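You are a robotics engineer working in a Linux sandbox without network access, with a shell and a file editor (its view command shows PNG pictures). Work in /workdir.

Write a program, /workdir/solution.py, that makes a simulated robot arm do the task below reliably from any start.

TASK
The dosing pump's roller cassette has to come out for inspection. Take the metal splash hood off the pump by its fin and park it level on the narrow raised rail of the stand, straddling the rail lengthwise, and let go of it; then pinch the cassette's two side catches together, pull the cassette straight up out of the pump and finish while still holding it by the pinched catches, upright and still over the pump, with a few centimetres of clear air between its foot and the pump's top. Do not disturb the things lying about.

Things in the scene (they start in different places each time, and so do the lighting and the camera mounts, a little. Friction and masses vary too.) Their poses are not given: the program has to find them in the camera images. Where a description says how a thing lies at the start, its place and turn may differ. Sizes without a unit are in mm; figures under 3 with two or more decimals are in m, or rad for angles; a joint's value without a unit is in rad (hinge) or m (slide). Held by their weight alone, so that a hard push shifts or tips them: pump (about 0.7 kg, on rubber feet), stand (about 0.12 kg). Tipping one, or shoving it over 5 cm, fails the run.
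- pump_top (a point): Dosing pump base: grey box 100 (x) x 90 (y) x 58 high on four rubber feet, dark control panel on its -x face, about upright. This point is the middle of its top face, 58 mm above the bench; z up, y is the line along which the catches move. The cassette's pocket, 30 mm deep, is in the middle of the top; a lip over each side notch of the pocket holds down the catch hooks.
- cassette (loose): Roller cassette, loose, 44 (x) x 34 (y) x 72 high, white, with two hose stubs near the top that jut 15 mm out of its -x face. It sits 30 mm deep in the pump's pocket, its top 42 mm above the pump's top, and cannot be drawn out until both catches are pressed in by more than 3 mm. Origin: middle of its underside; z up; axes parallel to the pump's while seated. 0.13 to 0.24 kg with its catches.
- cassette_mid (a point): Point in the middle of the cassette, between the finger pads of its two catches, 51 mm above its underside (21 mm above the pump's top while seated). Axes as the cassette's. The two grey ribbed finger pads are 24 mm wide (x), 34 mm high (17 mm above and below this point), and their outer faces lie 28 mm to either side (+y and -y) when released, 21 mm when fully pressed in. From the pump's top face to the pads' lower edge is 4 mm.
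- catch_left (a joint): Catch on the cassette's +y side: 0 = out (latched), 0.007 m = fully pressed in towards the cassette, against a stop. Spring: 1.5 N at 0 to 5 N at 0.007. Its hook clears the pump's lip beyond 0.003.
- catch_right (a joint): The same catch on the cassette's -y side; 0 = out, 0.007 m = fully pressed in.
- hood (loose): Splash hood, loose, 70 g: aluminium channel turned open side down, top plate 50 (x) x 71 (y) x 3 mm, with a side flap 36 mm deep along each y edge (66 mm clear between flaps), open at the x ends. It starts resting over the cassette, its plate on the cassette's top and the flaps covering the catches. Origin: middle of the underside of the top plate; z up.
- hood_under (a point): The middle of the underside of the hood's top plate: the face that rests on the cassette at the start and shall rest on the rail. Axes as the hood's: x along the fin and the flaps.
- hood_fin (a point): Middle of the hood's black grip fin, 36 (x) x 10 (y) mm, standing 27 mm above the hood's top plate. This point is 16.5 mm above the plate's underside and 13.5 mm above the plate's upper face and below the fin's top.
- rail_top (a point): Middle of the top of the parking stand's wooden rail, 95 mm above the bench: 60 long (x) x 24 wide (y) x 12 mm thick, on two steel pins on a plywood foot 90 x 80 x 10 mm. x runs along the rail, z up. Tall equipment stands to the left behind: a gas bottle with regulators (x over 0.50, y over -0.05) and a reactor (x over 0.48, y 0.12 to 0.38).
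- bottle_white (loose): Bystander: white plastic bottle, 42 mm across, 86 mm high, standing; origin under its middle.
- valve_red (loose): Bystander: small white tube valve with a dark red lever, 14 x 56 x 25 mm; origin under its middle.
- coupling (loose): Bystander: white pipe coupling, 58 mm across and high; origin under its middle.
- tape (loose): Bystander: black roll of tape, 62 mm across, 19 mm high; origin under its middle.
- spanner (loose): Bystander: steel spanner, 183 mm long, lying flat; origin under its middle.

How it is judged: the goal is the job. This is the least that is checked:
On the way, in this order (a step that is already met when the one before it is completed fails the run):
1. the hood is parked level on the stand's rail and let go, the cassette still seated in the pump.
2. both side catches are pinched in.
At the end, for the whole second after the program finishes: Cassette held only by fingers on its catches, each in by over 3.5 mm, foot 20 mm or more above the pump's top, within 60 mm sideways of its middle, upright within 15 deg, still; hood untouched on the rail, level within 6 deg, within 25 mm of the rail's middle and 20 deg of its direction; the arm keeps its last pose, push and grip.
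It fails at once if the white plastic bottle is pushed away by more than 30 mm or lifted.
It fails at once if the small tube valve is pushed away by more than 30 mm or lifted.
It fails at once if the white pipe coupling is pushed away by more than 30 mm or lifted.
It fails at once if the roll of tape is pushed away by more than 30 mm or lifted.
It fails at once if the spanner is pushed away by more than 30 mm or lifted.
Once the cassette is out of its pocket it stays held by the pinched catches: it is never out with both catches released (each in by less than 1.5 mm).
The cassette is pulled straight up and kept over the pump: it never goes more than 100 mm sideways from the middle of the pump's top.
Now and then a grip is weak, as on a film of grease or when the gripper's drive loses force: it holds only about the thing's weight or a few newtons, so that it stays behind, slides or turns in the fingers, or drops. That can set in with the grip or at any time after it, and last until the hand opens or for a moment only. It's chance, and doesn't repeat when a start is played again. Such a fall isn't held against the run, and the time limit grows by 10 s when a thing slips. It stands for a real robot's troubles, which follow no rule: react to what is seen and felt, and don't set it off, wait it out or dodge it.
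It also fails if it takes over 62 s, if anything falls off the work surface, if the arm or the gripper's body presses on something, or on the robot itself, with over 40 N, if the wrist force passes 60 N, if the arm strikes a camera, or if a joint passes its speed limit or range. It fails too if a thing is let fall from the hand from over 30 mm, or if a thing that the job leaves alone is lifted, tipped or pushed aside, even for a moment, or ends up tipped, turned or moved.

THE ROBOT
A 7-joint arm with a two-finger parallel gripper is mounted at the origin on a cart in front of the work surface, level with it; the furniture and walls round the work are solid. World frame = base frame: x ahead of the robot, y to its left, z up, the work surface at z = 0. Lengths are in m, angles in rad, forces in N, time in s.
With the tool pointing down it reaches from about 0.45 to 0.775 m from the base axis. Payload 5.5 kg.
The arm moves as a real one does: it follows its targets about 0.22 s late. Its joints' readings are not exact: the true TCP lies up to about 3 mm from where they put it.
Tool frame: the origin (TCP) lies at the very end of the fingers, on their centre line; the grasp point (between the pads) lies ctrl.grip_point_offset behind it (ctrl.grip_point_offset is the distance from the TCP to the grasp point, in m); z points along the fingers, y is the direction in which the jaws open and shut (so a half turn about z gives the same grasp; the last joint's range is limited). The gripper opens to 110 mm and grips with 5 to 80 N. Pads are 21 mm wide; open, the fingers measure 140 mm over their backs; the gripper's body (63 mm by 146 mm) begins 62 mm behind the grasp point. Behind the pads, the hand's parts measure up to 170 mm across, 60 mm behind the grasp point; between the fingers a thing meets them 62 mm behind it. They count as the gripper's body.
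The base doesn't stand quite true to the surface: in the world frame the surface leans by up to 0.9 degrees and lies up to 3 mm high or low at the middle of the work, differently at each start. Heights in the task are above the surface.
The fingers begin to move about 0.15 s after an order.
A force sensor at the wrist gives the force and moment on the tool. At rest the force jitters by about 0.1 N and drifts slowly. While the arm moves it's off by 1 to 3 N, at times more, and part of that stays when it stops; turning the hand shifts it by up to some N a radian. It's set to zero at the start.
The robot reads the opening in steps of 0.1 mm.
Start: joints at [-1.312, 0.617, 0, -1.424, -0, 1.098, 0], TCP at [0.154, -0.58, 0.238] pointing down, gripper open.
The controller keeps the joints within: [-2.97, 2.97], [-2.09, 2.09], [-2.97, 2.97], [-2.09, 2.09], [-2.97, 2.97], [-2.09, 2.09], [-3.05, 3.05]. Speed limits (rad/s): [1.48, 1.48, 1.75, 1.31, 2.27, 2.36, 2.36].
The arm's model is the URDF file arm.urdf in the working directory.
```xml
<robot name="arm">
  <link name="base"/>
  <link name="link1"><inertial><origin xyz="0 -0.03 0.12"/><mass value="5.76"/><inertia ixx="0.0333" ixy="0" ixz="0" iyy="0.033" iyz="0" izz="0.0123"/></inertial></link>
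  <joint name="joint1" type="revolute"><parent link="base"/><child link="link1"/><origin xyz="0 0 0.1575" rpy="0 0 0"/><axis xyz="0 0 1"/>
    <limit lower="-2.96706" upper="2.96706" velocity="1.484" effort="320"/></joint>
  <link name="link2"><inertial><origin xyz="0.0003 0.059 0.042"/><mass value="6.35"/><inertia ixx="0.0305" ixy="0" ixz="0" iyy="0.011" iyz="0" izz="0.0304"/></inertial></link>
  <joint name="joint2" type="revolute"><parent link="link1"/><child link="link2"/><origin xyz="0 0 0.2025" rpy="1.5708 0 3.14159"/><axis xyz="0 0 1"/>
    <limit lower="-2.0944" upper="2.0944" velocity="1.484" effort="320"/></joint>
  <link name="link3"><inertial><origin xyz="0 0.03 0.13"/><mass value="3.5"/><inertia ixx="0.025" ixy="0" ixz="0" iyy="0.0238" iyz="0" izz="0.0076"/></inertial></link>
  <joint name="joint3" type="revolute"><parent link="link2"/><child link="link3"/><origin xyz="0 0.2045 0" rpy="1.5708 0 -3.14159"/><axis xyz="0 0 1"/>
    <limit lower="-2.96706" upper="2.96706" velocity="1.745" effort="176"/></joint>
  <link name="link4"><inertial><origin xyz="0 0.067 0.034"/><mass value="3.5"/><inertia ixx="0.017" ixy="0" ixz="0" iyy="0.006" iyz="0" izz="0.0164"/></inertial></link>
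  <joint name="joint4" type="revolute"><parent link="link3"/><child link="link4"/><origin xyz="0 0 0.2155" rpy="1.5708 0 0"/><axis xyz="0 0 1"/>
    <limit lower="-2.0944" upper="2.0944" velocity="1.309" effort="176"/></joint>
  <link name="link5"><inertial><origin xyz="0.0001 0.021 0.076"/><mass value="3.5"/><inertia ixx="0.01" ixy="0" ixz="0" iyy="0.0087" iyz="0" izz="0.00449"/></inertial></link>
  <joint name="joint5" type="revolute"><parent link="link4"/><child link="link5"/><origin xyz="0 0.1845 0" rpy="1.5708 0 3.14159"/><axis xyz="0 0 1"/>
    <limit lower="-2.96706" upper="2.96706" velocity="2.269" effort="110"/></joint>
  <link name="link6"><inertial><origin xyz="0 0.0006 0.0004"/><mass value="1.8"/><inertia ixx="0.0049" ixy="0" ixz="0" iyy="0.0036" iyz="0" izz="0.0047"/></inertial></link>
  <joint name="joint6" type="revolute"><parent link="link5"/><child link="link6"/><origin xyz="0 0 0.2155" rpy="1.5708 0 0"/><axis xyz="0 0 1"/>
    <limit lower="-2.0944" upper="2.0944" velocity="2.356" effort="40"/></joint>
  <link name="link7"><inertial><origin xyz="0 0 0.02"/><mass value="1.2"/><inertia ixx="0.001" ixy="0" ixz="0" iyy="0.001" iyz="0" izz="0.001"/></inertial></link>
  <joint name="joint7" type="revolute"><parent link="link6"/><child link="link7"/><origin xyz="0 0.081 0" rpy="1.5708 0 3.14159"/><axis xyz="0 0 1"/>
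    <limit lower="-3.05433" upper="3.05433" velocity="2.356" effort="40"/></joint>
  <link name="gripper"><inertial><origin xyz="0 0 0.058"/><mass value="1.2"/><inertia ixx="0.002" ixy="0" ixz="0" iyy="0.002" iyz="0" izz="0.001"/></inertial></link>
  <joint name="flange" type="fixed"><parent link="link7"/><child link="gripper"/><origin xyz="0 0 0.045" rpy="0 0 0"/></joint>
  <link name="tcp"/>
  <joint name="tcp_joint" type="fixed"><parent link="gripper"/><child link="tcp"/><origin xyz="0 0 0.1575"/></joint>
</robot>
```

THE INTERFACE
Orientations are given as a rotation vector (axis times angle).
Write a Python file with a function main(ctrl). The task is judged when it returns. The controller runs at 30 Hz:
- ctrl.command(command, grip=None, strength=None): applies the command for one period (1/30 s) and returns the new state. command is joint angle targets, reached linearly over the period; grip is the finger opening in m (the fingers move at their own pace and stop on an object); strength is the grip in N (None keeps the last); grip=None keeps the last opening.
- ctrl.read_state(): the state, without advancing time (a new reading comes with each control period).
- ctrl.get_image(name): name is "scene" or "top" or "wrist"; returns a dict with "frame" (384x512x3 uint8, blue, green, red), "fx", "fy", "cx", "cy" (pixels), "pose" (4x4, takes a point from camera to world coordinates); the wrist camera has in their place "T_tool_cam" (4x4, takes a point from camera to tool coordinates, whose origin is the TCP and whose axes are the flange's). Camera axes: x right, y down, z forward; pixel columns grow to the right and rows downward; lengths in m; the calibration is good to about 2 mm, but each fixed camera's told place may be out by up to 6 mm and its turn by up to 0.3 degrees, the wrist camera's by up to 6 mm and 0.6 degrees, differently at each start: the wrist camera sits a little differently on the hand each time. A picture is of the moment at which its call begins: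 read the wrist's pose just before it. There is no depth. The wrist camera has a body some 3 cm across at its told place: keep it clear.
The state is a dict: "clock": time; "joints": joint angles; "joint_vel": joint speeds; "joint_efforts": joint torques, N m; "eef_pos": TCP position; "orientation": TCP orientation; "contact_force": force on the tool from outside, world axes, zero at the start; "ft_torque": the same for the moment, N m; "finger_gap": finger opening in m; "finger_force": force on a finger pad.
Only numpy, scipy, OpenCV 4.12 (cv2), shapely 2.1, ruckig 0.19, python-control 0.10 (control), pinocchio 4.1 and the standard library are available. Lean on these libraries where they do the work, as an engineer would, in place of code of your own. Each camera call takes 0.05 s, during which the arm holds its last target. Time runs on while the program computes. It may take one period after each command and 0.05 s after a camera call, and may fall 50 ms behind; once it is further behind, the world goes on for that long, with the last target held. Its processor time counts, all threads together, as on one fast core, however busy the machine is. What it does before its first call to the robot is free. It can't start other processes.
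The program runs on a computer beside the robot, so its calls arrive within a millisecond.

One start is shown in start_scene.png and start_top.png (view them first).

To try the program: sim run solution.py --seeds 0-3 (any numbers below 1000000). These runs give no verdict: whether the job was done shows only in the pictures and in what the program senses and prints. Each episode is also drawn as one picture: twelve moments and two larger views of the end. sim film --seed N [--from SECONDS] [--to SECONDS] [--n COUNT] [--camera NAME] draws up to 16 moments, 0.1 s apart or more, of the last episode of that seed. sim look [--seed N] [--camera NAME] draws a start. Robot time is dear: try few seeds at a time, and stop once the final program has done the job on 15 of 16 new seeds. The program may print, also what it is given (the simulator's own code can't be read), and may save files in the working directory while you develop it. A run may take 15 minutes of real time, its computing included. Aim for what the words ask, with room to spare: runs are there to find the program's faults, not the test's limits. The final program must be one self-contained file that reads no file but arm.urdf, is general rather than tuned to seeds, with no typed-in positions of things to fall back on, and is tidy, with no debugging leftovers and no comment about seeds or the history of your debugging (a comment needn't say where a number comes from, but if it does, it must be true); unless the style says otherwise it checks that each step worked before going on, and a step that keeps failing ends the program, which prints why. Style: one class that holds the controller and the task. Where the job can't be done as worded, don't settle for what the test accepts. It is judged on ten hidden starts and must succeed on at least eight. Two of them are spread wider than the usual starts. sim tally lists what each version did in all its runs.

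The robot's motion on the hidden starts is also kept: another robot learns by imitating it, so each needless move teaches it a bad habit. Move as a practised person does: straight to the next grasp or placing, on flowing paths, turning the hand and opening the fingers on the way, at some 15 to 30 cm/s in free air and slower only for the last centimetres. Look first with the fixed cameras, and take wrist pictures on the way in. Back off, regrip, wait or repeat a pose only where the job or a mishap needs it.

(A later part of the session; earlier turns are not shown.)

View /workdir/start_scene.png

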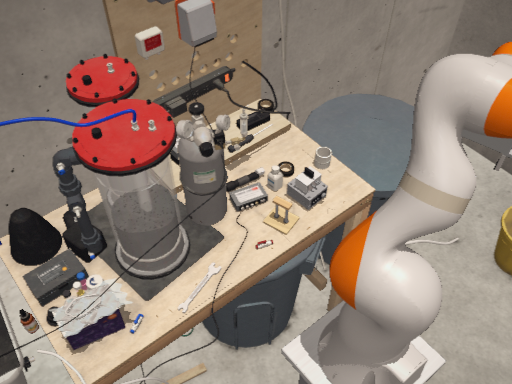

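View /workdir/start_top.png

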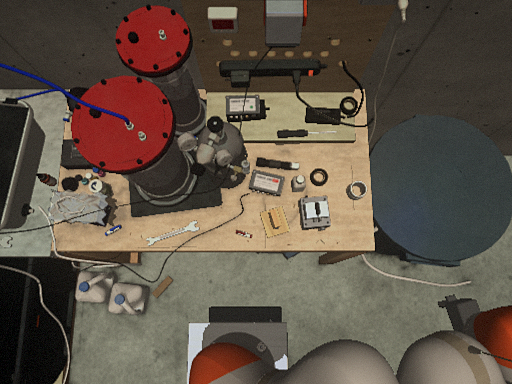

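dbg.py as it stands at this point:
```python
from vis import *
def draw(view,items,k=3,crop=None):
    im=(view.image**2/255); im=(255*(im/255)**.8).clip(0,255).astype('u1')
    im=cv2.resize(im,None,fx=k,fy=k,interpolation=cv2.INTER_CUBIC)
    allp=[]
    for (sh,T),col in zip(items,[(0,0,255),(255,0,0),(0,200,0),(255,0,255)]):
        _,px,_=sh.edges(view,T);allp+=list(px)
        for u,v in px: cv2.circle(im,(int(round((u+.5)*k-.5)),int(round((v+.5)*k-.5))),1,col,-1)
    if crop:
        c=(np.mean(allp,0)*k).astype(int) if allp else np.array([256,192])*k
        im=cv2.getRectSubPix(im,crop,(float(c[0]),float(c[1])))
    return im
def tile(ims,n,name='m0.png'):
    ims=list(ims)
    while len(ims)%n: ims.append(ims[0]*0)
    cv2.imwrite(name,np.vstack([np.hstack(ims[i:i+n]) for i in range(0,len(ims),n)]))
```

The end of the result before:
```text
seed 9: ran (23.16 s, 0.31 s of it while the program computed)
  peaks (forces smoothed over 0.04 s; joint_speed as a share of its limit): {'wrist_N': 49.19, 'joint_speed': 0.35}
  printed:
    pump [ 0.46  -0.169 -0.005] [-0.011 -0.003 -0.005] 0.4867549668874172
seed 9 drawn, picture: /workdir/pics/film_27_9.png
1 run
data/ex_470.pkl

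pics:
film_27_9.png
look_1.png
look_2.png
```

View /workdir/pics/film_27_9.png

```bash
cd /workdir; cat > t1.py <<'E'
from dbg import *
import pickle
np.set_printoptions(precision=2,suppress=True,linewidth=200)
D=pickle.load(open('data/ex_470.pkl','rb'))
ims=[]
for tag,st,c in D['pics']:
    im=c['frame'].copy();cv2.putText(im,tag,(5,20),0,.7,(0,0,255),2);ims.append(im)
tile(ims[:12],3);tile(ims[12:],3,'m1.png')
for i,l in enumerate(D['log']):
    if l['tag'] and (i%4==0 or l['tag'] in('close','creep','touch','pinch')): print(f"{l['clock']:.2f}",l['tag'],l['p'][:3]*1e3,(l['eef_pos']-l['p'][:3])*1e3,l['contact_force'],l['ft_torque'],round(l['finger_gap']*1e3,1),round(l['finger_force'],1))
E
python3 t1.py
```

View /workdir/m0.png

View /workdir/m1.png

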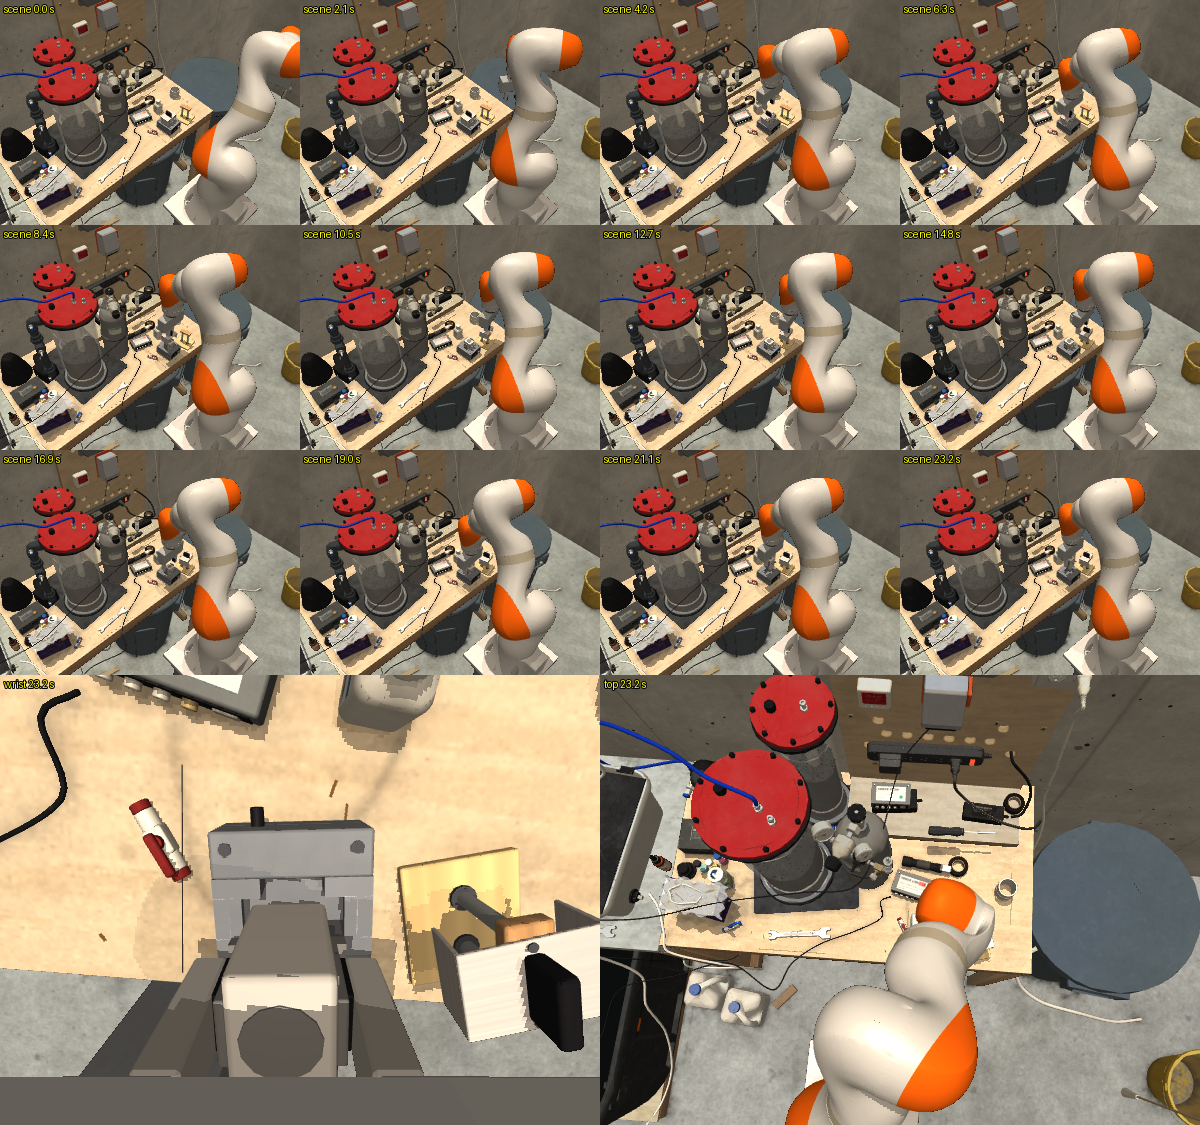

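```text
6.09 close [ 459.68 -169.13  102.95] [-0.   -0.    0.13] [-0.32  0.18  0.4 ] [-0.04  0.02 -0.  ] 45.0 0.3
6.12 close [ 459.68 -169.13  102.95] [ 0.01 -0.01  0.11] [-0.52 -0.    0.59] [-0.05  0.04 -0.01] 45.0 0.4
6.16 close [ 459.68 -169.13  102.95] [ 0.01 -0.01  0.09] [-0.63  0.15  0.51] [-0.06  0.05 -0.01] 45.0 0.5
6.19 close [ 459.68 -169.13  102.95] [ 0.01 -0.02  0.07] [-0.6   0.22  0.61] [-0.07  0.05 -0.01] 45.0 0.5
6.22 close [ 459.68 -169.13  102.95] [ 0.01 -0.03  0.06] [-0.34 -0.43  0.9 ] [-0.12 -0.    0.  ] 43.5 0.6
6.26 close [ 459.68 -169.13  102.95] [ 0.05 -0.07  0.07] [-0.01 -2.65  3.36] [-0.63  0.02  0.01] 35.9 1.8
6.29 close [ 459.68 -169.13  102.95] [ 0.12 -0.18  0.11] [ 0.19 -0.64  1.74] [ 0.1  -0.01 -0.02] 25.1 1.4
6.33 close [ 459.68 -169.13  102.95] [ 0.07 -0.12  0.08] [-0.54 -0.19 -0.41] [-0.06  0.02 -0.  ] 13.4 0.1
6.36 close [ 459.68 -169.13  102.95] [ 0.04 -0.06  0.06] [-1.03 -0.14  3.01] [-0.12  0.12 -0.01] 9.9 30.0
6.39 close [ 459.68 -169.13  102.95] [ 0.04 -0.05  0.07] [-0.95 -0.35  2.39] [-0.12  0.11 -0.01] 9.9 30.0
6.42 close [ 459.68 -169.13  102.95] [ 0.04 -0.05  0.07] [-0.82 -0.4   2.36] [-0.13  0.11 -0.01] 9.9 30.0
6.46 close [ 459.68 -169.13  102.95] [ 0.04 -0.06  0.07] [-0.83 -0.53  2.36] [-0.14  0.1  -0.02] 9.9 30.0
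6.49 close [ 459.68 -169.13  102.95] [ 0.04 -0.05  0.07] [-0.79 -0.44  2.43] [-0.13  0.11 -0.01] 9.9 30.0
6.53 close [ 459.68 -169.13  102.95] [ 0.04 -0.05  0.07] [-0.9  -0.51  2.4 ] [-0.12  0.11 -0.01] 9.9 30.0
6.56 close [ 459.68 -169.13  102.95] [ 0.04 -0.05  0.07] [-0.83 -0.44  2.32] [-0.13  0.11 -0.01] 9.9 30.0
6.59 close [ 459.68 -169.13  102.95] [ 0.04 -0.06  0.07] [-0.88 -0.25  2.47] [-0.13  0.1  -0.01] 9.9 30.0
6.62 close [ 459.68 -169.13  102.95] [ 0.04 -0.05  0.07] [-0.99 -0.41  2.47] [-0.13  0.11 -0.01] 9.9 30.0
6.66 close [ 459.68 -169.13  102.95] [ 0.04 -0.06  0.07] [-0.91 -0.48  2.43] [-0.14  0.1  -0.  ] 9.9 30.0
6.69 close [ 459.68 -169.13  102.95] [ 0.04 -0.06  0.07] [-0.89 -0.47  2.49] [-0.13  0.11 -0.01] 9.9 30.0
6.72 close [ 459.68 -169.13  102.95] [ 0.04 -0.06  0.07] [-0.96 -0.43  2.33] [-0.13  0.11 -0.01] 9.9 30.0
6.76 close [ 459.68 -169.13  102.95] [ 0.04 -0.06  0.07] [-0.8  -0.46  2.41] [-0.13  0.11 -0.01] 9.9 30.0
6.79 close [ 459.68 -169.13  102.95] [ 0.04 -0.05  0.07] [-0.91 -0.41  2.44] [-0.14  0.1  -0.01] 9.9 30.0
6.83 close [ 459.68 -169.13  102.95] [ 0.04 -0.05  0.07] [-0.87 -0.4   2.56] [-0.13  0.11 -0.01] 9.9 30.0
6.86 close [ 459.68 -169.13  102.95] [ 0.04 -0.05  0.07] [-0.86 -0.41  2.5 ] [-0.13  0.11 -0.01] 9.9 30.0
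6.89 close [ 459.68 -169.13  102.95] [ 0.04 -0.05  0.07] [-0.88 -0.5   2.4 ] [-0.14  0.12 -0.01] 9.9 30.0
6.92 close [ 459.68 -169.13  102.95] [ 0.04 -0.06  0.07] [-0.8  -0.52  2.5 ] [-0.13  0.11 -0.02] 9.9 30.0
6.96 close [ 459.68 -169.13  102.95] [ 0.04 -0.06  0.07] [-0.81 -0.61  2.42] [-0.13  0.11 -0.01] 9.9 30.0
6.99 close [ 459.68 -169.13  102.95] [ 0.04 -0.05  0.07] [-0.96 -0.53  2.49] [-0.13  0.11 -0.01] 9.9 30.0
7.03 close [ 459.68 -169.13  102.95] [ 0.04 -0.05  0.07] [-0.81 -0.43  2.24] [-0.14  0.11 -0.01] 9.9 30.0
7.06 close [ 459.68 -169.13  102.95] [ 0.04 -0.06  0.07] [-0.82 -0.57  2.46] [-0.14  0.11 -0.01] 9.9 30.0
7.24 lift [ 459.68 -169.13  105.32] [ 0.01 -0.04 -2.27] [-0.74 -0.25  0.15] [-0.08  0.08 -0.  ] 9.9 30.0
7.38 lift [ 459.68 -169.13  117.95] [ -0.09   0.03 -13.05] [-0.04 -0.81 -2.08] [-0.    0.01 -0.01] 9.9 30.0
7.51 lift [ 459.68 -169.13  133.95] [ -0.06   0.02 -20.83] [-0.58 -0.52 -1.98] [-0.01  0.   -0.  ] 9.9 30.0
7.64 lift [ 459.68 -169.13  148.36] [  0.07  -0.03 -22.08] [-0.52  0.02 -1.17] [-0.    0.01  0.  ] 9.9 30.0
7.83 lift [ 459.68 -169.13  152.91] [ 0.17 -0.06 -9.9 ] [ 0.39  0.14 -1.  ] [ 0.    0.01 -0.  ] 9.9 30.0
7.96 lift [ 459.68 -169.13  152.95] [ 0.11 -0.04 -3.56] [ 0.12  0.48 -0.42] [-0.  0. -0.] 9.9 30.0
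8.09 lift [ 459.68 -169.13  152.95] [ 0.04 -0.02 -1.13] [-0.32 -0.29 -1.11] [-0.    0.02 -0.01] 9.9 30.0
8.28 carry [ 459.68 -169.16  152.95] [-0.    0.04 -0.23] [-0.48 -0.02 -1.14] [-0.  0. -0.] 9.9 30.0
8.41 carry [ 459.22 -173.7   152.95] [ 0.44  4.42 -0.08] [-0.69  0.45 -1.47] [ 0.02  0.01 -0.01] 9.9 30.0
8.54 carry [ 457.42 -191.38  152.95] [ 1.93 18.87 -0.04] [-0.88  0.72 -0.32] [ 0.08 -0.01 -0.  ] 9.9 30.0
8.72 carry [ 454.37 -221.46  152.96] [ 3.31 30.68 -0.02] [-0.54  0.51 -0.58] [0.   0.02 0.  ] 9.9 30.0
8.86 carry [ 451.05 -254.17  152.97] [ 4.83 43.63 -0.01] [ 1.1   0.6  -1.79] [0.07 0.01 0.  ] 9.9 30.0
9.04 carry [ 448.53 -278.99  152.98] [ 3.93 33.2  -0.  ] [-0.82 -1.24 -2.2 ] [-0.02  0.01 -0.  ] 9.9 30.0
9.18 carry [ 447.43 -289.88  152.98] [ 2.79 23.17 -0.01] [-0.32 -0.03 -0.41] [-0.06  0.   -0.  ] 9.9 30.0
9.36 carry [ 447.32 -290.94  152.98] [ 0.78  6.35 -0.03] [-0.24 -0.47 -1.63] [-0.08  0.01  0.01] 9.9 30.0
9.49 carry [ 447.32 -290.94  152.98] [ 0.23  2.02 -0.03] [-0.29 -0.42 -1.21] [-0.03  0.01 -0.  ] 9.9 30.0
9.62 carry [ 447.32 -290.94  152.98] [ 0.06  0.62 -0.02] [-0.52 -0.08 -0.94] [-0.02  0.01 -0.  ] 9.9 30.0
9.76 carry [ 447.32 -290.94  152.98] [ 0.    0.19 -0.02] [-0.5  -0.04 -0.69] [-0.02 -0.   -0.  ] 9.9 30.0
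9.94 down [ 447.32 -290.94  150.61] [0.01 0.03 2.31] [-0.42  0.   -0.71] [-0.01  0.01  0.  ] 9.9 30.0
10.07 down [ 447.32 -290.94  139.22] [ 0.05 -0.03 11.82] [-0.6  -0.06 -0.08] [-0.02  0.01 -0.  ] 9.9 30.0
10.21 down [ 447.32 -290.94  125.89] [ 0.09 -0.06 17.74] [-0.44  0.42 -0.12] [-0.  0.  0.] 9.9 30.0
10.34 down [ 447.32 -290.94  112.64] [ 0.1  -0.06 19.71] [ 0.04 -0.14 -1.15] [-0.01  0.01  0.  ] 9.9 30.0
10.47 down [ 447.32 -290.94  104.52] [ 0.08 -0.05 15.36] [-0.57 -0.02 -2.  ] [-0.    0.01 -0.01] 9.9 30.0
10.61 down [ 447.32 -290.94  103.98] [-0.02  0.02  6.24] [-0.37  0.13 -2.02] [-0.01  0.01 -0.  ] 9.9 30.0
10.74 down [ 447.32 -290.94  103.98] [-0.05  0.03  1.99] [-0.06 -0.1  -1.42] [-0.01 -0.   -0.  ] 9.9 30.0
10.88 down [ 447.32 -290.94  103.98] [-0.03  0.02  0.59] [-0.1   0.02 -0.84] [-0.02 -0.   -0.  ] 9.9 30.0
10.96 creep [ 447.32 -290.94  103.78] [-0.02  0.02  0.47] [-0.18  0.21 -0.85] [-0.02  0.    0.  ] 9.9 30.0
10.99 creep [ 447.32 -290.94  103.58] [-0.02  0.01  0.59] [-0.13  0.3  -0.91] [-0.01 -0.    0.  ] 9.9 30.0
11.03 creep [ 447.32 -290.94  103.38] [-0.02  0.01  0.72] [-0.28  0.21 -0.95] [-0.01  0.01  0.  ] 9.9 30.0
11.06 creep [ 447.32 -290.94  103.18] [-0.02  0.01  0.83] [-0.34  0.18 -0.97] [-0.01  0.    0.  ] 9.9 30.0
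11.09 creep [ 447.32 -290.94  102.98] [-0.01  0.01  0.92] [-0.36  0.16 -0.71] [-0.01  0.01 -0.01] 9.9 30.0
11.12 creep [ 447.32 -290.94  102.78] [-0.01  0.01  0.99] [-0.44 -0.04 -0.76] [-0.   -0.01  0.  ] 9.9 30.0
11.16 creep [ 447.32 -290.94  102.58] [-0.01  0.01  1.05] [-0.68  0.02 -0.82] [-0.02  0.   -0.  ] 9.9 30.0
11.19 creep [ 447.32 -290.94  102.38] [-0.01  0.01  1.09] [-0.4   0.02 -0.7 ] [-0.  0. -0.] 9.9 30.0
11.22 creep [ 447.32 -290.94  102.18] [-0.01  0.01  1.13] [-0.29 -0.03 -0.98] [-0.01 -0.   -0.  ] 9.9 30.0
11.26 creep [ 447.32 -290.94  101.98] [-0.01  0.01  1.15] [-0.14 -0.07 -0.79] [-0.   -0.01  0.  ] 9.9 30.0
11.29 creep [ 447.32 -290.94  101.78] [-0.01  0.01  1.17] [-0.43 -0.06 -0.55] [-0.01 -0.   -0.01] 9.9 30.0
11.32 creep [ 447.32 -290.94  101.58] [-0.02  0.01  1.18] [-0.21 -0.05 -0.76] [-0.01  0.01 -0.01] 9.9 30.0
11.36 creep [ 447.32 -290.94  101.38] [-0.01  0.01  1.2 ] [-0.37 -0.18 -0.82] [-0.01  0.01 -0.  ] 9.9 30.0
11.39 creep [ 447.32 -290.94  101.18] [-0.02  0.01  1.2 ] [-0.11 -0.3  -0.8 ] [-0.01 -0.   -0.01] 9.9 30.0
11.43 creep [ 447.32 -290.94  100.98] [-0.02  0.01  1.21] [-0.21 -0.28 -0.87] [-0.  0.  0.] 9.9 30.0
11.46 creep [ 447.32 -290.94  100.78] [-0.02  0.01  1.21] [-0.05 -0.07 -0.66] [-0.01 -0.   -0.  ] 9.9 30.0
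11.49 creep [ 447.32 -290.94  100.58] [-0.02  0.01  1.22] [-0.42 -0.16 -0.55] [-0.02 -0.01  0.  ] 9.9 30.0
11.53 creep [ 447.32 -290.94  100.38] [-0.02  0.01  1.22] [-0.39 -0.37 -0.7 ] [-0.01 -0.01 -0.01] 9.9 30.0
11.56 creep [ 447.32 -290.94  100.18] [-0.02  0.01  1.22] [-0.2  -0.19 -1.11] [-0.  0. -0.] 9.9 30.0
11.59 creep [ 447.32 -290.94   99.98] [-0.02  0.01  1.22] [-0.55 -0.26 -0.9 ] [-0.01  0.01 -0.  ] 9.9 30.0
11.62 creep [ 447.32 -290.94   99.78] [-0.02  0.01  1.22] [-0.48 -0.4  -1.13] [-0.  0. -0.] 9.9 30.0
11.66 creep [ 447.32 -290.94   99.58] [-0.02  0.01  1.22] [-0.58 -0.35 -1.24] [ 0.    0.01 -0.01] 9.9 30.0
11.69 creep [ 447.32 -290.94   99.38] [-0.02  0.01  1.22] [-0.52 -0.15 -1.1 ] [-0.01  0.   -0.  ] 9.9 30.0
11.72 creep [ 447.32 -290.94   99.18] [-0.02  0.01  1.22] [-0.43 -0.18 -1.36] [-0.01  0.01  0.  ] 9.9 30.0
11.76 creep [ 447.32 -290.94   98.98] [-0.02  0.01  1.22] [-0.41 -0.07 -1.43] [-0.    0.01 -0.01] 9.9 30.0
11.79 creep [ 447.32 -290.94   98.78] [-0.02  0.01  1.23] [-0.55  0.18 -1.14] [-0.    0.   -0.01] 9.9 30.0
11.82 creep [ 447.32 -290.94   98.58] [-0.02  0.01  1.23] [-0.62 -0.04 -1.21] [-0.01  0.01 -0.  ] 9.9 30.0
11.86 creep [ 447.32 -290.94   98.38] [-0.02  0.01  1.23] [-0.54 -0.15 -1.12] [ 0.    0.02 -0.01] 9.9 30.0
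11.89 creep [ 447.32 -290.94   98.18] [-0.02  0.01  1.22] [-0.44 -0.33 -0.89] [-0.01  0.   -0.01] 9.9 30.0
11.93 creep [ 447.32 -290.94   97.98] [-0.02  0.01  1.22] [-0.51 -0.42 -1.22] [ 0.    0.01 -0.02] 9.9 30.0
11.96 creep [ 447.32 -290.94   97.78] [-0.02  0.01  1.23] [-0.13 -0.34 -0.9 ] [ 0.    0.01 -0.01] 9.9 30.0
11.99 creep [ 447.32 -290.94   97.58] [-0.02  0.01  1.23] [-0.14 -0.33 -0.9 ] [-0.    0.01 -0.01] 9.9 30.0
12.03 creep [ 447.32 -290.94   97.38] [-0.02  0.01  1.22] [-0.14 -0.48 -1.01] [ 0.    0.01 -0.01] 9.9 30.0
12.06 creep [ 447.32 -290.94   97.18] [-0.02  0.01  1.22] [-0.32 -0.46 -1.39] [-0.01  0.01 -0.01] 9.9 30.0
12.09 creep [ 447.32 -290.94   96.98] [0.   0.01 1.28] [-2.64  1.35 12.27] [ 0.26  0.49 -0.01] 9.9 30.0
12.12 touch [ 447.32 -290.94   96.98] [ 0.05 -0.03  1.25] [-3.97  2.22 18.95] [ 0.44  0.74 -0.01] 9.9 30.0
12.16 touch [ 447.32 -290.94   96.98] [ 0.1  -0.06  1.21] [-5.17  3.06 25.46] [0.59 0.98 0.  ] 9.9 30.0
12.19 touch [ 447.32 -290.94   96.98] [ 0.16 -0.1   1.18] [-5.83  3.53 30.72] [0.72 1.17 0.01] 9.9 30.0
12.22 touch [ 447.32 -290.94   96.98] [ 0.2  -0.13  1.16] [-6.55  4.   34.77] [0.81 1.32 0.01] 9.9 30.0
12.26 touch [ 447.32 -290.94   96.98] [ 0.24 -0.15  1.14] [-7.04  4.26 37.68] [0.89 1.44 0.01] 9.9 30.1
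12.29 touch [ 447.32 -290.94   96.98] [ 0.27 -0.17  1.13] [-7.55  4.82 40.01] [0.95 1.52 0.03] 9.9 30.1
12.32 touch [ 447.32 -290.94   96.98] [ 0.3  -0.19  1.12] [-7.82  4.97 41.79] [0.99 1.58 0.02] 9.9 30.1
12.36 touch [ 447.32 -290.94   96.98] [ 0.31 -0.2   1.11] [-8.16  5.2  43.27] [1.03 1.63 0.02] 9.9 30.2
12.39 touch [ 447.32 -290.94   96.98] [ 0.32 -0.21  1.11] [-8.56  5.56 44.54] [1.09 1.72 0.02] 9.9 30.2
12.43 touch [ 447.32 -290.94   96.98] [ 0.32 -0.21  1.1 ] [-8.92  5.6  45.34] [1.12 1.78 0.02] 9.9 30.2
12.46 touch [ 447.32 -290.94   96.98] [ 0.32 -0.21  1.1 ] [-9.02  5.76 45.93] [1.15 1.81 0.02] 9.9 30.2
12.49 touch [ 447.32 -290.94   96.98] [ 0.32 -0.21  1.1 ] [-9.25  5.81 46.5 ] [1.17 1.83 0.02] 9.9 30.2
12.53 touch [ 447.32 -290.94   96.98] [ 0.33 -0.21  1.1 ] [-9.32  5.87 46.71] [1.18 1.86 0.02] 9.9 30.2
12.56 touch [ 447.32 -290.94   96.98] [ 0.33 -0.21  1.09] [-9.31  5.93 46.94] [1.19 1.87 0.02] 9.9 30.2
12.59 touch [ 447.32 -290.94   96.98] [ 0.33 -0.21  1.09] [-9.46  5.93 47.3 ] [1.2  1.88 0.03] 9.9 30.2
12.71 open [ 447.32 -290.94   96.98] [ 0.33 -0.21  1.09] [-9.46  5.97 47.55] [1.21 1.9  0.03] 9.9 30.2
12.84 open [ 447.32 -290.94   96.98] [ 0.68 -0.54  0.99] [ 1.02 -3.5  30.45] [-0.67 -0.02 -0.01] 18.8 15.3
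12.97 open [ 447.32 -290.94   96.98] [ 0.99 -0.83  1.  ] [ 2.47 -4.34 29.15] [-0.75 -0.31 -0.  ] 42.8 14.7
13.11 open [ 447.32 -290.94   96.98] [ 0.99 -0.82  1.  ] [ 2.52 -4.16 29.39] [-0.66 -0.31 -0.  ] 44.5 14.7
13.24 open [ 447.32 -290.94   96.98] [ 0.99 -0.8   0.99] [ 2.31 -4.21 29.57] [-0.68 -0.29 -0.01] 44.7 14.8
13.43 open [ 447.32 -290.94   99.35] [ 0.96 -0.79 -1.35] [ 2.78 -4.43 26.12] [-0.76 -0.41 -0.01] 44.7 13.1
13.56 open [ 447.32 -290.94  111.98] [  0.08  -0.07 -12.86] [-0.76  0.39 -1.9 ] [ 0.02  0.03 -0.  ] 45.0 0.0
13.69 open [ 447.32 -290.94  127.98] [ -0.04   0.03 -20.82] [-0.25 -0.13 -1.31] [-0.01  0.01  0.  ] 45.0 0.0
13.82 open [ 447.32 -290.94  141.61] [  0.07  -0.05 -21.31] [ 0.02 -0.06 -0.72] [-0.01  0.    0.  ] 45.0 0.0
13.96 open [ 447.32 -290.94  144.98] [  0.17  -0.11 -11.47] [ 0.07 -0.09  0.47] [-0.01 -0.    0.  ] 45.0 0.0
14.09 open [ 447.32 -290.94  144.98] [ 0.14 -0.09 -3.95] [-0.67  0.26  0.38] [-0. -0. -0.] 45.0 0.0
14.28 back [ 447.32 -290.9   144.98] [ 0.04 -0.06 -0.78] [-0.16  0.25 -0.51] [0.   0.   0.01] 45.0 0.0
14.41 back [ 447.78 -286.37  144.98] [-0.41 -4.39 -0.23] [ 0.26 -0.56 -0.67] [-0.02  0.02  0.  ] 46.6 0.0
14.54 back [ 449.58 -268.68  144.97] [ -1.99 -18.82  -0.11] [ 0.39 -0.63 -0.59] [-0.08  0.02  0.  ] 68.1 0.0
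14.68 back [ 452.63 -238.6   144.97] [ -3.61 -36.66  -0.01] [-0.27 -1.37 -0.17] [-0.1   0.01 -0.  ] 69.9 0.0
14.81 back [ 455.95 -205.89  144.96] [ -4.21 -46.1    0.02] [ 0.09 -1.85  0.42] [-0.05 -0.01  0.  ] 70.0 0.0
14.99 back [ 458.47 -181.07  144.95] [ -2.95 -35.2    0.04] [ 0.84  1.04 -0.45] [-0.01  0.   -0.01] 70.0 0.0
15.12 back [ 459.57 -170.19  144.95] [ -1.9  -23.9    0.03] [ 0.42  1.59 -0.08] [ 0.06 -0.01 -0.01] 70.0 0.0
15.26 back [ 459.68 -169.13  144.95] [-0.67 -9.69  0.02] [-0.11  1.09 -1.28] [ 0.08 -0.01 -0.01] 70.0 0.0
15.39 back [ 459.68 -169.13  144.95] [-0.18 -3.12  0.02] [-0.73  0.35 -0.74] [ 0.03  0.   -0.  ] 70.0 0.0
15.53 back [ 459.68 -169.13  144.95] [-0.05 -0.95  0.01] [-0.16 -0.08 -0.44] [ 0.   -0.01 -0.01] 70.0 0.0
15.66 back [ 459.68 -169.13  144.95] [-0.01 -0.28  0.  ] [ 0.03  0.08 -0.19] [-0.01  0.01  0.  ] 70.0 0.0
15.84 back [ 459.68 -169.13  142.58] [ 0.   -0.06  2.33] [ 0.08 -0.08 -0.17] [-0.01  0.01 -0.  ] 70.0 0.0
15.97 back [ 459.68 -169.13  131.19] [ 0.08 -0.05 11.83] [0.14 0.26 0.66] [-0.01  0.   -0.01] 70.0 0.0
16.11 back [ 459.68 -169.13  117.86] [ 0.13 -0.05 17.75] [-0.35  0.97 -0.16] [-0.    0.01  0.  ] 70.0 0.0
16.24 back [ 459.68 -169.13  106.89] [ 0.12 -0.05 17.46] [-0.25  0.02 -0.34] [-0.01 -0.   -0.  ] 70.0 0.0
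16.38 back [ 459.68 -169.13  104.95] [ 0.06 -0.02  8.66] [ 0.19  0.9  -1.19] [-0. -0.  0.] 70.0 0.0
16.51 back [ 459.68 -169.13  104.95] [-0.03  0.01  2.91] [-0.47 -0.16 -0.9 ] [-0.    0.   -0.01] 70.0 0.0
16.64 back [ 459.68 -169.13  104.95] [-0.02  0.01  0.9 ] [-0.39 -0.18 -0.69] [ 0.01  0.   -0.01] 70.0 0.0
16.77 back [ 459.68 -169.13  104.95] [-0.01  0.    0.27] [-0.41 -0.26 -0.28] [ 0.   -0.   -0.01] 70.0 0.0
16.96 back [ 459.68 -169.13  102.65] [ 0.  -0.   2.3] [-0.27 -0.32 -0.28] [-0. -0. -0.] 70.0 0.0
17.09 back [ 459.68 -169.13   94.95] [ 0.06 -0.02  8.31] [-0.26 -0.52 -0.07] [-0.    0.01 -0.  ] 70.0 0.0
17.23 back [ 459.68 -169.13   86.95] [ 0.07 -0.03 11.11] [-0.84 -0.27 -0.1 ] [-0. -0.  0.] 70.0 0.0
17.36 back [ 459.68 -169.13   78.95] [ 0.06 -0.02 12.04] [-0.65 -0.71 -0.52] [-0.01 -0.    0.  ] 70.0 0.0
17.49 back [ 459.68 -169.13   70.95] [ 0.06 -0.02 12.32] [-0.61 -0.22  0.22] [-0.01 -0.01 -0.  ] 70.0 0.0
17.62 back [ 459.68 -169.13   63.72] [ 0.06 -0.02 11.64] [-0.09 -0.18  0.03] [ 0. -0. -0.] 70.0 0.0
17.76 back [ 459.68 -169.13   62.45] [ 0.01 -0.    5.73] [-0.1  -0.35 -0.11] [-0.01 -0.01  0.  ] 70.0 0.0
17.89 back [ 459.68 -169.13   62.45] [-0.03  0.01  1.92] [-0.51  0.   -0.96] [ 0.   -0.   -0.01] 70.0 0.0
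18.02 back [ 459.68 -169.13   62.45] [-0.02  0.    0.59] [-0.06  0.22 -0.02] [-0.01 -0.01  0.  ] 70.0 0.0
18.16 back [ 459.68 -169.13   62.45] [-0.    0.    0.18] [-0.4   0.11 -0.21] [-0.01  0.   -0.  ] 70.0 0.0
18.24 pinch [ 459.68 -169.13   62.45] [-0.   -0.    0.08] [-0.17  0.07 -0.04] [-0.02 -0.    0.  ] 70.0 0.0
18.27 pinch [ 459.68 -169.13   62.45] [ 0.   -0.    0.06] [-0.15  0.03 -0.08] [-0.01 -0.    0.  ] 70.0 0.0
18.31 pinch [ 459.68 -169.13   62.45] [ 0.   -0.    0.05] [-0.18  0.16 -0.02] [ 0. -0.  0.] 70.0 0.0
18.34 pinch [ 459.68 -169.13   62.45] [ 0.   -0.    0.03] [-0.22  0.04 -0.06] [-0.01 -0.01 -0.  ] 70.0 0.0
18.38 pinch [ 459.68 -169.13   62.45] [0.   0.   0.03] [-0.23  0.09 -0.11] [-0.01 -0.01 -0.  ] 68.4 0.0
18.41 pinch [ 459.68 -169.13   62.45] [ 0.   -0.    0.02] [-0.19  0.12 -0.29] [-0. -0.  0.] 60.9 0.0
18.44 pinch [ 459.68 -169.13   62.45] [ 0.01 -0.01  0.02] [-0.49 -0.05  3.42] [-0.03  0.04 -0.02] 50.2 3.2
18.48 pinch [ 459.68 -169.13   62.45] [ 0.06 -0.03  0.09] [-3.41  1.58 32.83] [0.38 0.5  0.15] 40.0 30.4
18.51 pinch [ 459.68 -169.13   62.45] [ 0.24 -0.09  0.32] [-3.57  1.15 19.58] [0.21 0.64 0.1 ] 39.7 30.0
18.54 pinch [ 459.68 -169.13   62.45] [ 0.22 -0.09  0.35] [-2.8   0.87 18.03] [0.18 0.53 0.09] 39.7 30.0
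18.57 pinch [ 459.68 -169.13   62.45] [ 0.22 -0.09  0.35] [-2.73  0.91 17.84] [0.18 0.52 0.1 ] 39.7 30.0
18.61 pinch [ 459.68 -169.13   62.45] [ 0.22 -0.09  0.35] [-2.76  0.89 17.69] [0.18 0.52 0.09] 39.7 30.0
18.64 pinch [ 459.68 -169.13   62.45] [ 0.22 -0.09  0.35] [-2.87  0.93 17.7 ] [0.18 0.51 0.09] 39.7 30.0
18.68 pinch [ 459.68 -169.13   62.45] [ 0.22 -0.09  0.35] [-2.72  0.88 17.75] [0.18 0.52 0.1 ] 39.7 30.0
18.71 pinch [ 459.68 -169.13   62.45] [ 0.22 -0.09  0.35] [-2.81  0.86 17.75] [0.18 0.51 0.1 ] 39.7 30.0
18.74 pinch [ 459.68 -169.13   62.45] [ 0.22 -0.09  0.35] [-2.78  0.91 17.83] [0.18 0.51 0.1 ] 39.7 30.0
18.77 pinch [ 459.68 -169.13   62.45] [ 0.22 -0.09  0.35] [-2.77  0.89 17.83] [0.18 0.51 0.1 ] 39.7 30.0
18.81 pinch [ 459.68 -169.13   62.45] [ 0.22 -0.09  0.35] [-2.79  0.92 17.81] [0.18 0.51 0.1 ] 39.7 30.0
18.84 pinch [ 459.68 -169.13   62.45] [ 0.22 -0.09  0.35] [-2.7   1.03 17.92] [0.18 0.52 0.1 ] 39.7 30.0
18.88 pinch [ 459.68 -169.13   62.45] [ 0.22 -0.09  0.35] [-2.74  0.92 17.71] [0.18 0.52 0.11] 39.7 30.0
18.91 pinch [ 459.68 -169.13   62.45] [ 0.22 -0.09  0.35] [-2.71  0.88 17.76] [0.19 0.52 0.09] 39.7 30.0
18.94 pinch [ 459.68 -169.13   62.45] [ 0.22 -0.09  0.35] [-2.75  1.   17.84] [0.18 0.52 0.1 ] 39.7 30.0
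18.98 pinch [ 459.68 -169.13   62.45] [ 0.22 -0.09  0.35] [-2.83  0.93 17.83] [0.18 0.51 0.1 ] 39.7 30.0
19.01 pinch [ 459.68 -169.13   62.45] [ 0.22 -0.09  0.35] [-2.8   0.94 17.8 ] [0.18 0.51 0.1 ] 39.7 30.0
19.04 pinch [ 459.68 -169.13   62.45] [ 0.22 -0.09  0.35] [-2.82  0.84 17.74] [0.18 0.52 0.09] 39.7 30.0
19.07 pinch [ 459.68 -169.13   62.45] [ 0.22 -0.09  0.35] [-2.62  0.87 17.84] [0.18 0.52 0.09] 39.7 30.0
19.11 pinch [ 459.68 -169.13   62.45] [ 0.22 -0.09  0.35] [-2.72  0.99 17.79] [0.18 0.52 0.1 ] 39.7 30.0
19.14 pinch [ 459.68 -169.13   62.45] [ 0.22 -0.09  0.35] [-2.76  0.75 17.81] [0.17 0.52 0.09] 39.7 30.0
19.18 pinch [ 459.68 -169.13   62.45] [ 0.22 -0.09  0.35] [-2.86  0.77 17.82] [0.18 0.52 0.1 ] 39.7 30.0
19.21 pinch [ 459.68 -169.13   62.45] [ 0.22 -0.09  0.35] [-2.74  0.94 17.83] [0.17 0.52 0.1 ] 39.7 30.0
19.24 pinch [ 459.68 -169.13   62.45] [ 0.22 -0.09  0.35] [-2.69  0.91 17.73] [0.19 0.53 0.09] 39.7 30.0
19.27 pinch [ 459.68 -169.13   62.45] [ 0.22 -0.09  0.35] [-2.73  0.92 17.84] [0.18 0.51 0.1 ] 39.7 30.0
19.31 pinch [ 459.68 -169.13   62.45] [ 0.22 -0.09  0.35] [-2.64  0.82 17.86] [0.18 0.51 0.09] 39.7 30.0
19.34 pinch [ 459.68 -169.13   62.45] [ 0.22 -0.09  0.35] [-2.71  0.94 17.88] [0.19 0.52 0.09] 39.7 30.0
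19.38 pinch [ 459.68 -169.13   62.45] [ 0.22 -0.09  0.35] [-2.63  0.92 17.83] [0.18 0.52 0.1 ] 39.7 30.0
19.41 pinch [ 459.68 -169.13   62.45] [ 0.22 -0.09  0.35] [-2.67  0.8  17.78] [0.18 0.52 0.09] 39.7 30.0
19.59 pull [ 459.68 -169.13   64.67] [ 0.19 -0.08 -1.83] [-2.61  0.73 15.75] [0.16 0.49 0.1 ] 39.7 30.0
19.73 pull [ 459.68 -169.13   71.22] [-0.02 -0.08 -7.14] [-0.07 -1.5  -2.79] [-0.36 -0.04  0.03] 39.3 29.8
19.86 pull [ 459.68 -169.13   77.88] [-0.04 -0.08 -9.37] [-0.09 -0.37 -2.61] [-0.33 -0.03  0.03] 39.3 29.8
19.99 pull [ 459.68 -169.13   84.55] [ -0.01  -0.07 -10.09] [-0.52 -0.65 -2.55] [-0.25 -0.02  0.01] 39.3 29.8
20.12 pull [ 459.68 -169.13   91.22] [  0.    -0.06 -10.31] [ 0.18 -0.37 -2.99] [-0.21 -0.01  0.01] 39.3 29.8
20.26 pull [ 459.68 -169.13   97.88] [  0.    -0.05 -10.38] [ 0.05 -0.84 -2.66] [-0.16 -0.01  0.01] 39.3 29.8
20.44 pull [ 459.68 -169.13  104.55] [-0.01 -0.   -8.96] [-0.15  0.35 -2.04] [-0.01  0.   -0.01] 39.3 29.8
20.57 pull [ 459.68 -169.13  111.22] [-0.03  0.01 -9.91] [-0.16  0.4  -1.95] [-0.01 -0.    0.  ] 39.3 29.8
20.71 pull [ 459.68 -169.13  117.88] [ -0.02   0.01 -10.26] [ 0.03  0.12 -2.25] [-0.    0.02 -0.01] 39.3 29.8
20.84 pull [ 459.68 -169.13  124.55] [ -0.01   0.   -10.37] [ 0.38  0.41 -2.07] [-0.  0. -0.] 39.3 29.8
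20.98 pull [ 459.68 -169.13  130.92] [ -0.01   0.   -10.11] [ 0.   -0.81 -2.44] [-0.01  0.02 -0.02] 39.3 29.8
21.11 pull [ 459.68 -169.13  132.45] [ 0.01 -0.   -5.41] [-0.44 -0.   -1.82] [-0.01  0.01 -0.01] 39.3 29.8
21.24 pull [ 459.68 -169.13  132.45] [ 0.01 -0.01 -1.87] [-0.3   0.14 -2.41] [-0.01  0.02 -0.01] 39.3 29.8
21.38 pull [ 459.68 -169.13  132.45] [-0.02  0.   -0.61] [-0.34 -0.14 -2.  ] [-0.02  0.   -0.  ] 39.3 29.8
21.51 pull [ 459.68 -169.13  132.45] [-0.04  0.01 -0.21] [-0.28  0.18 -2.29] [-0.01  0.01 -0.  ] 39.3 29.8
21.64 pull [ 459.68 -169.13  132.45] [-0.04  0.02 -0.09] [-0.24  0.43 -2.18] [-0.01  0.01  0.  ] 39.3 29.8
```

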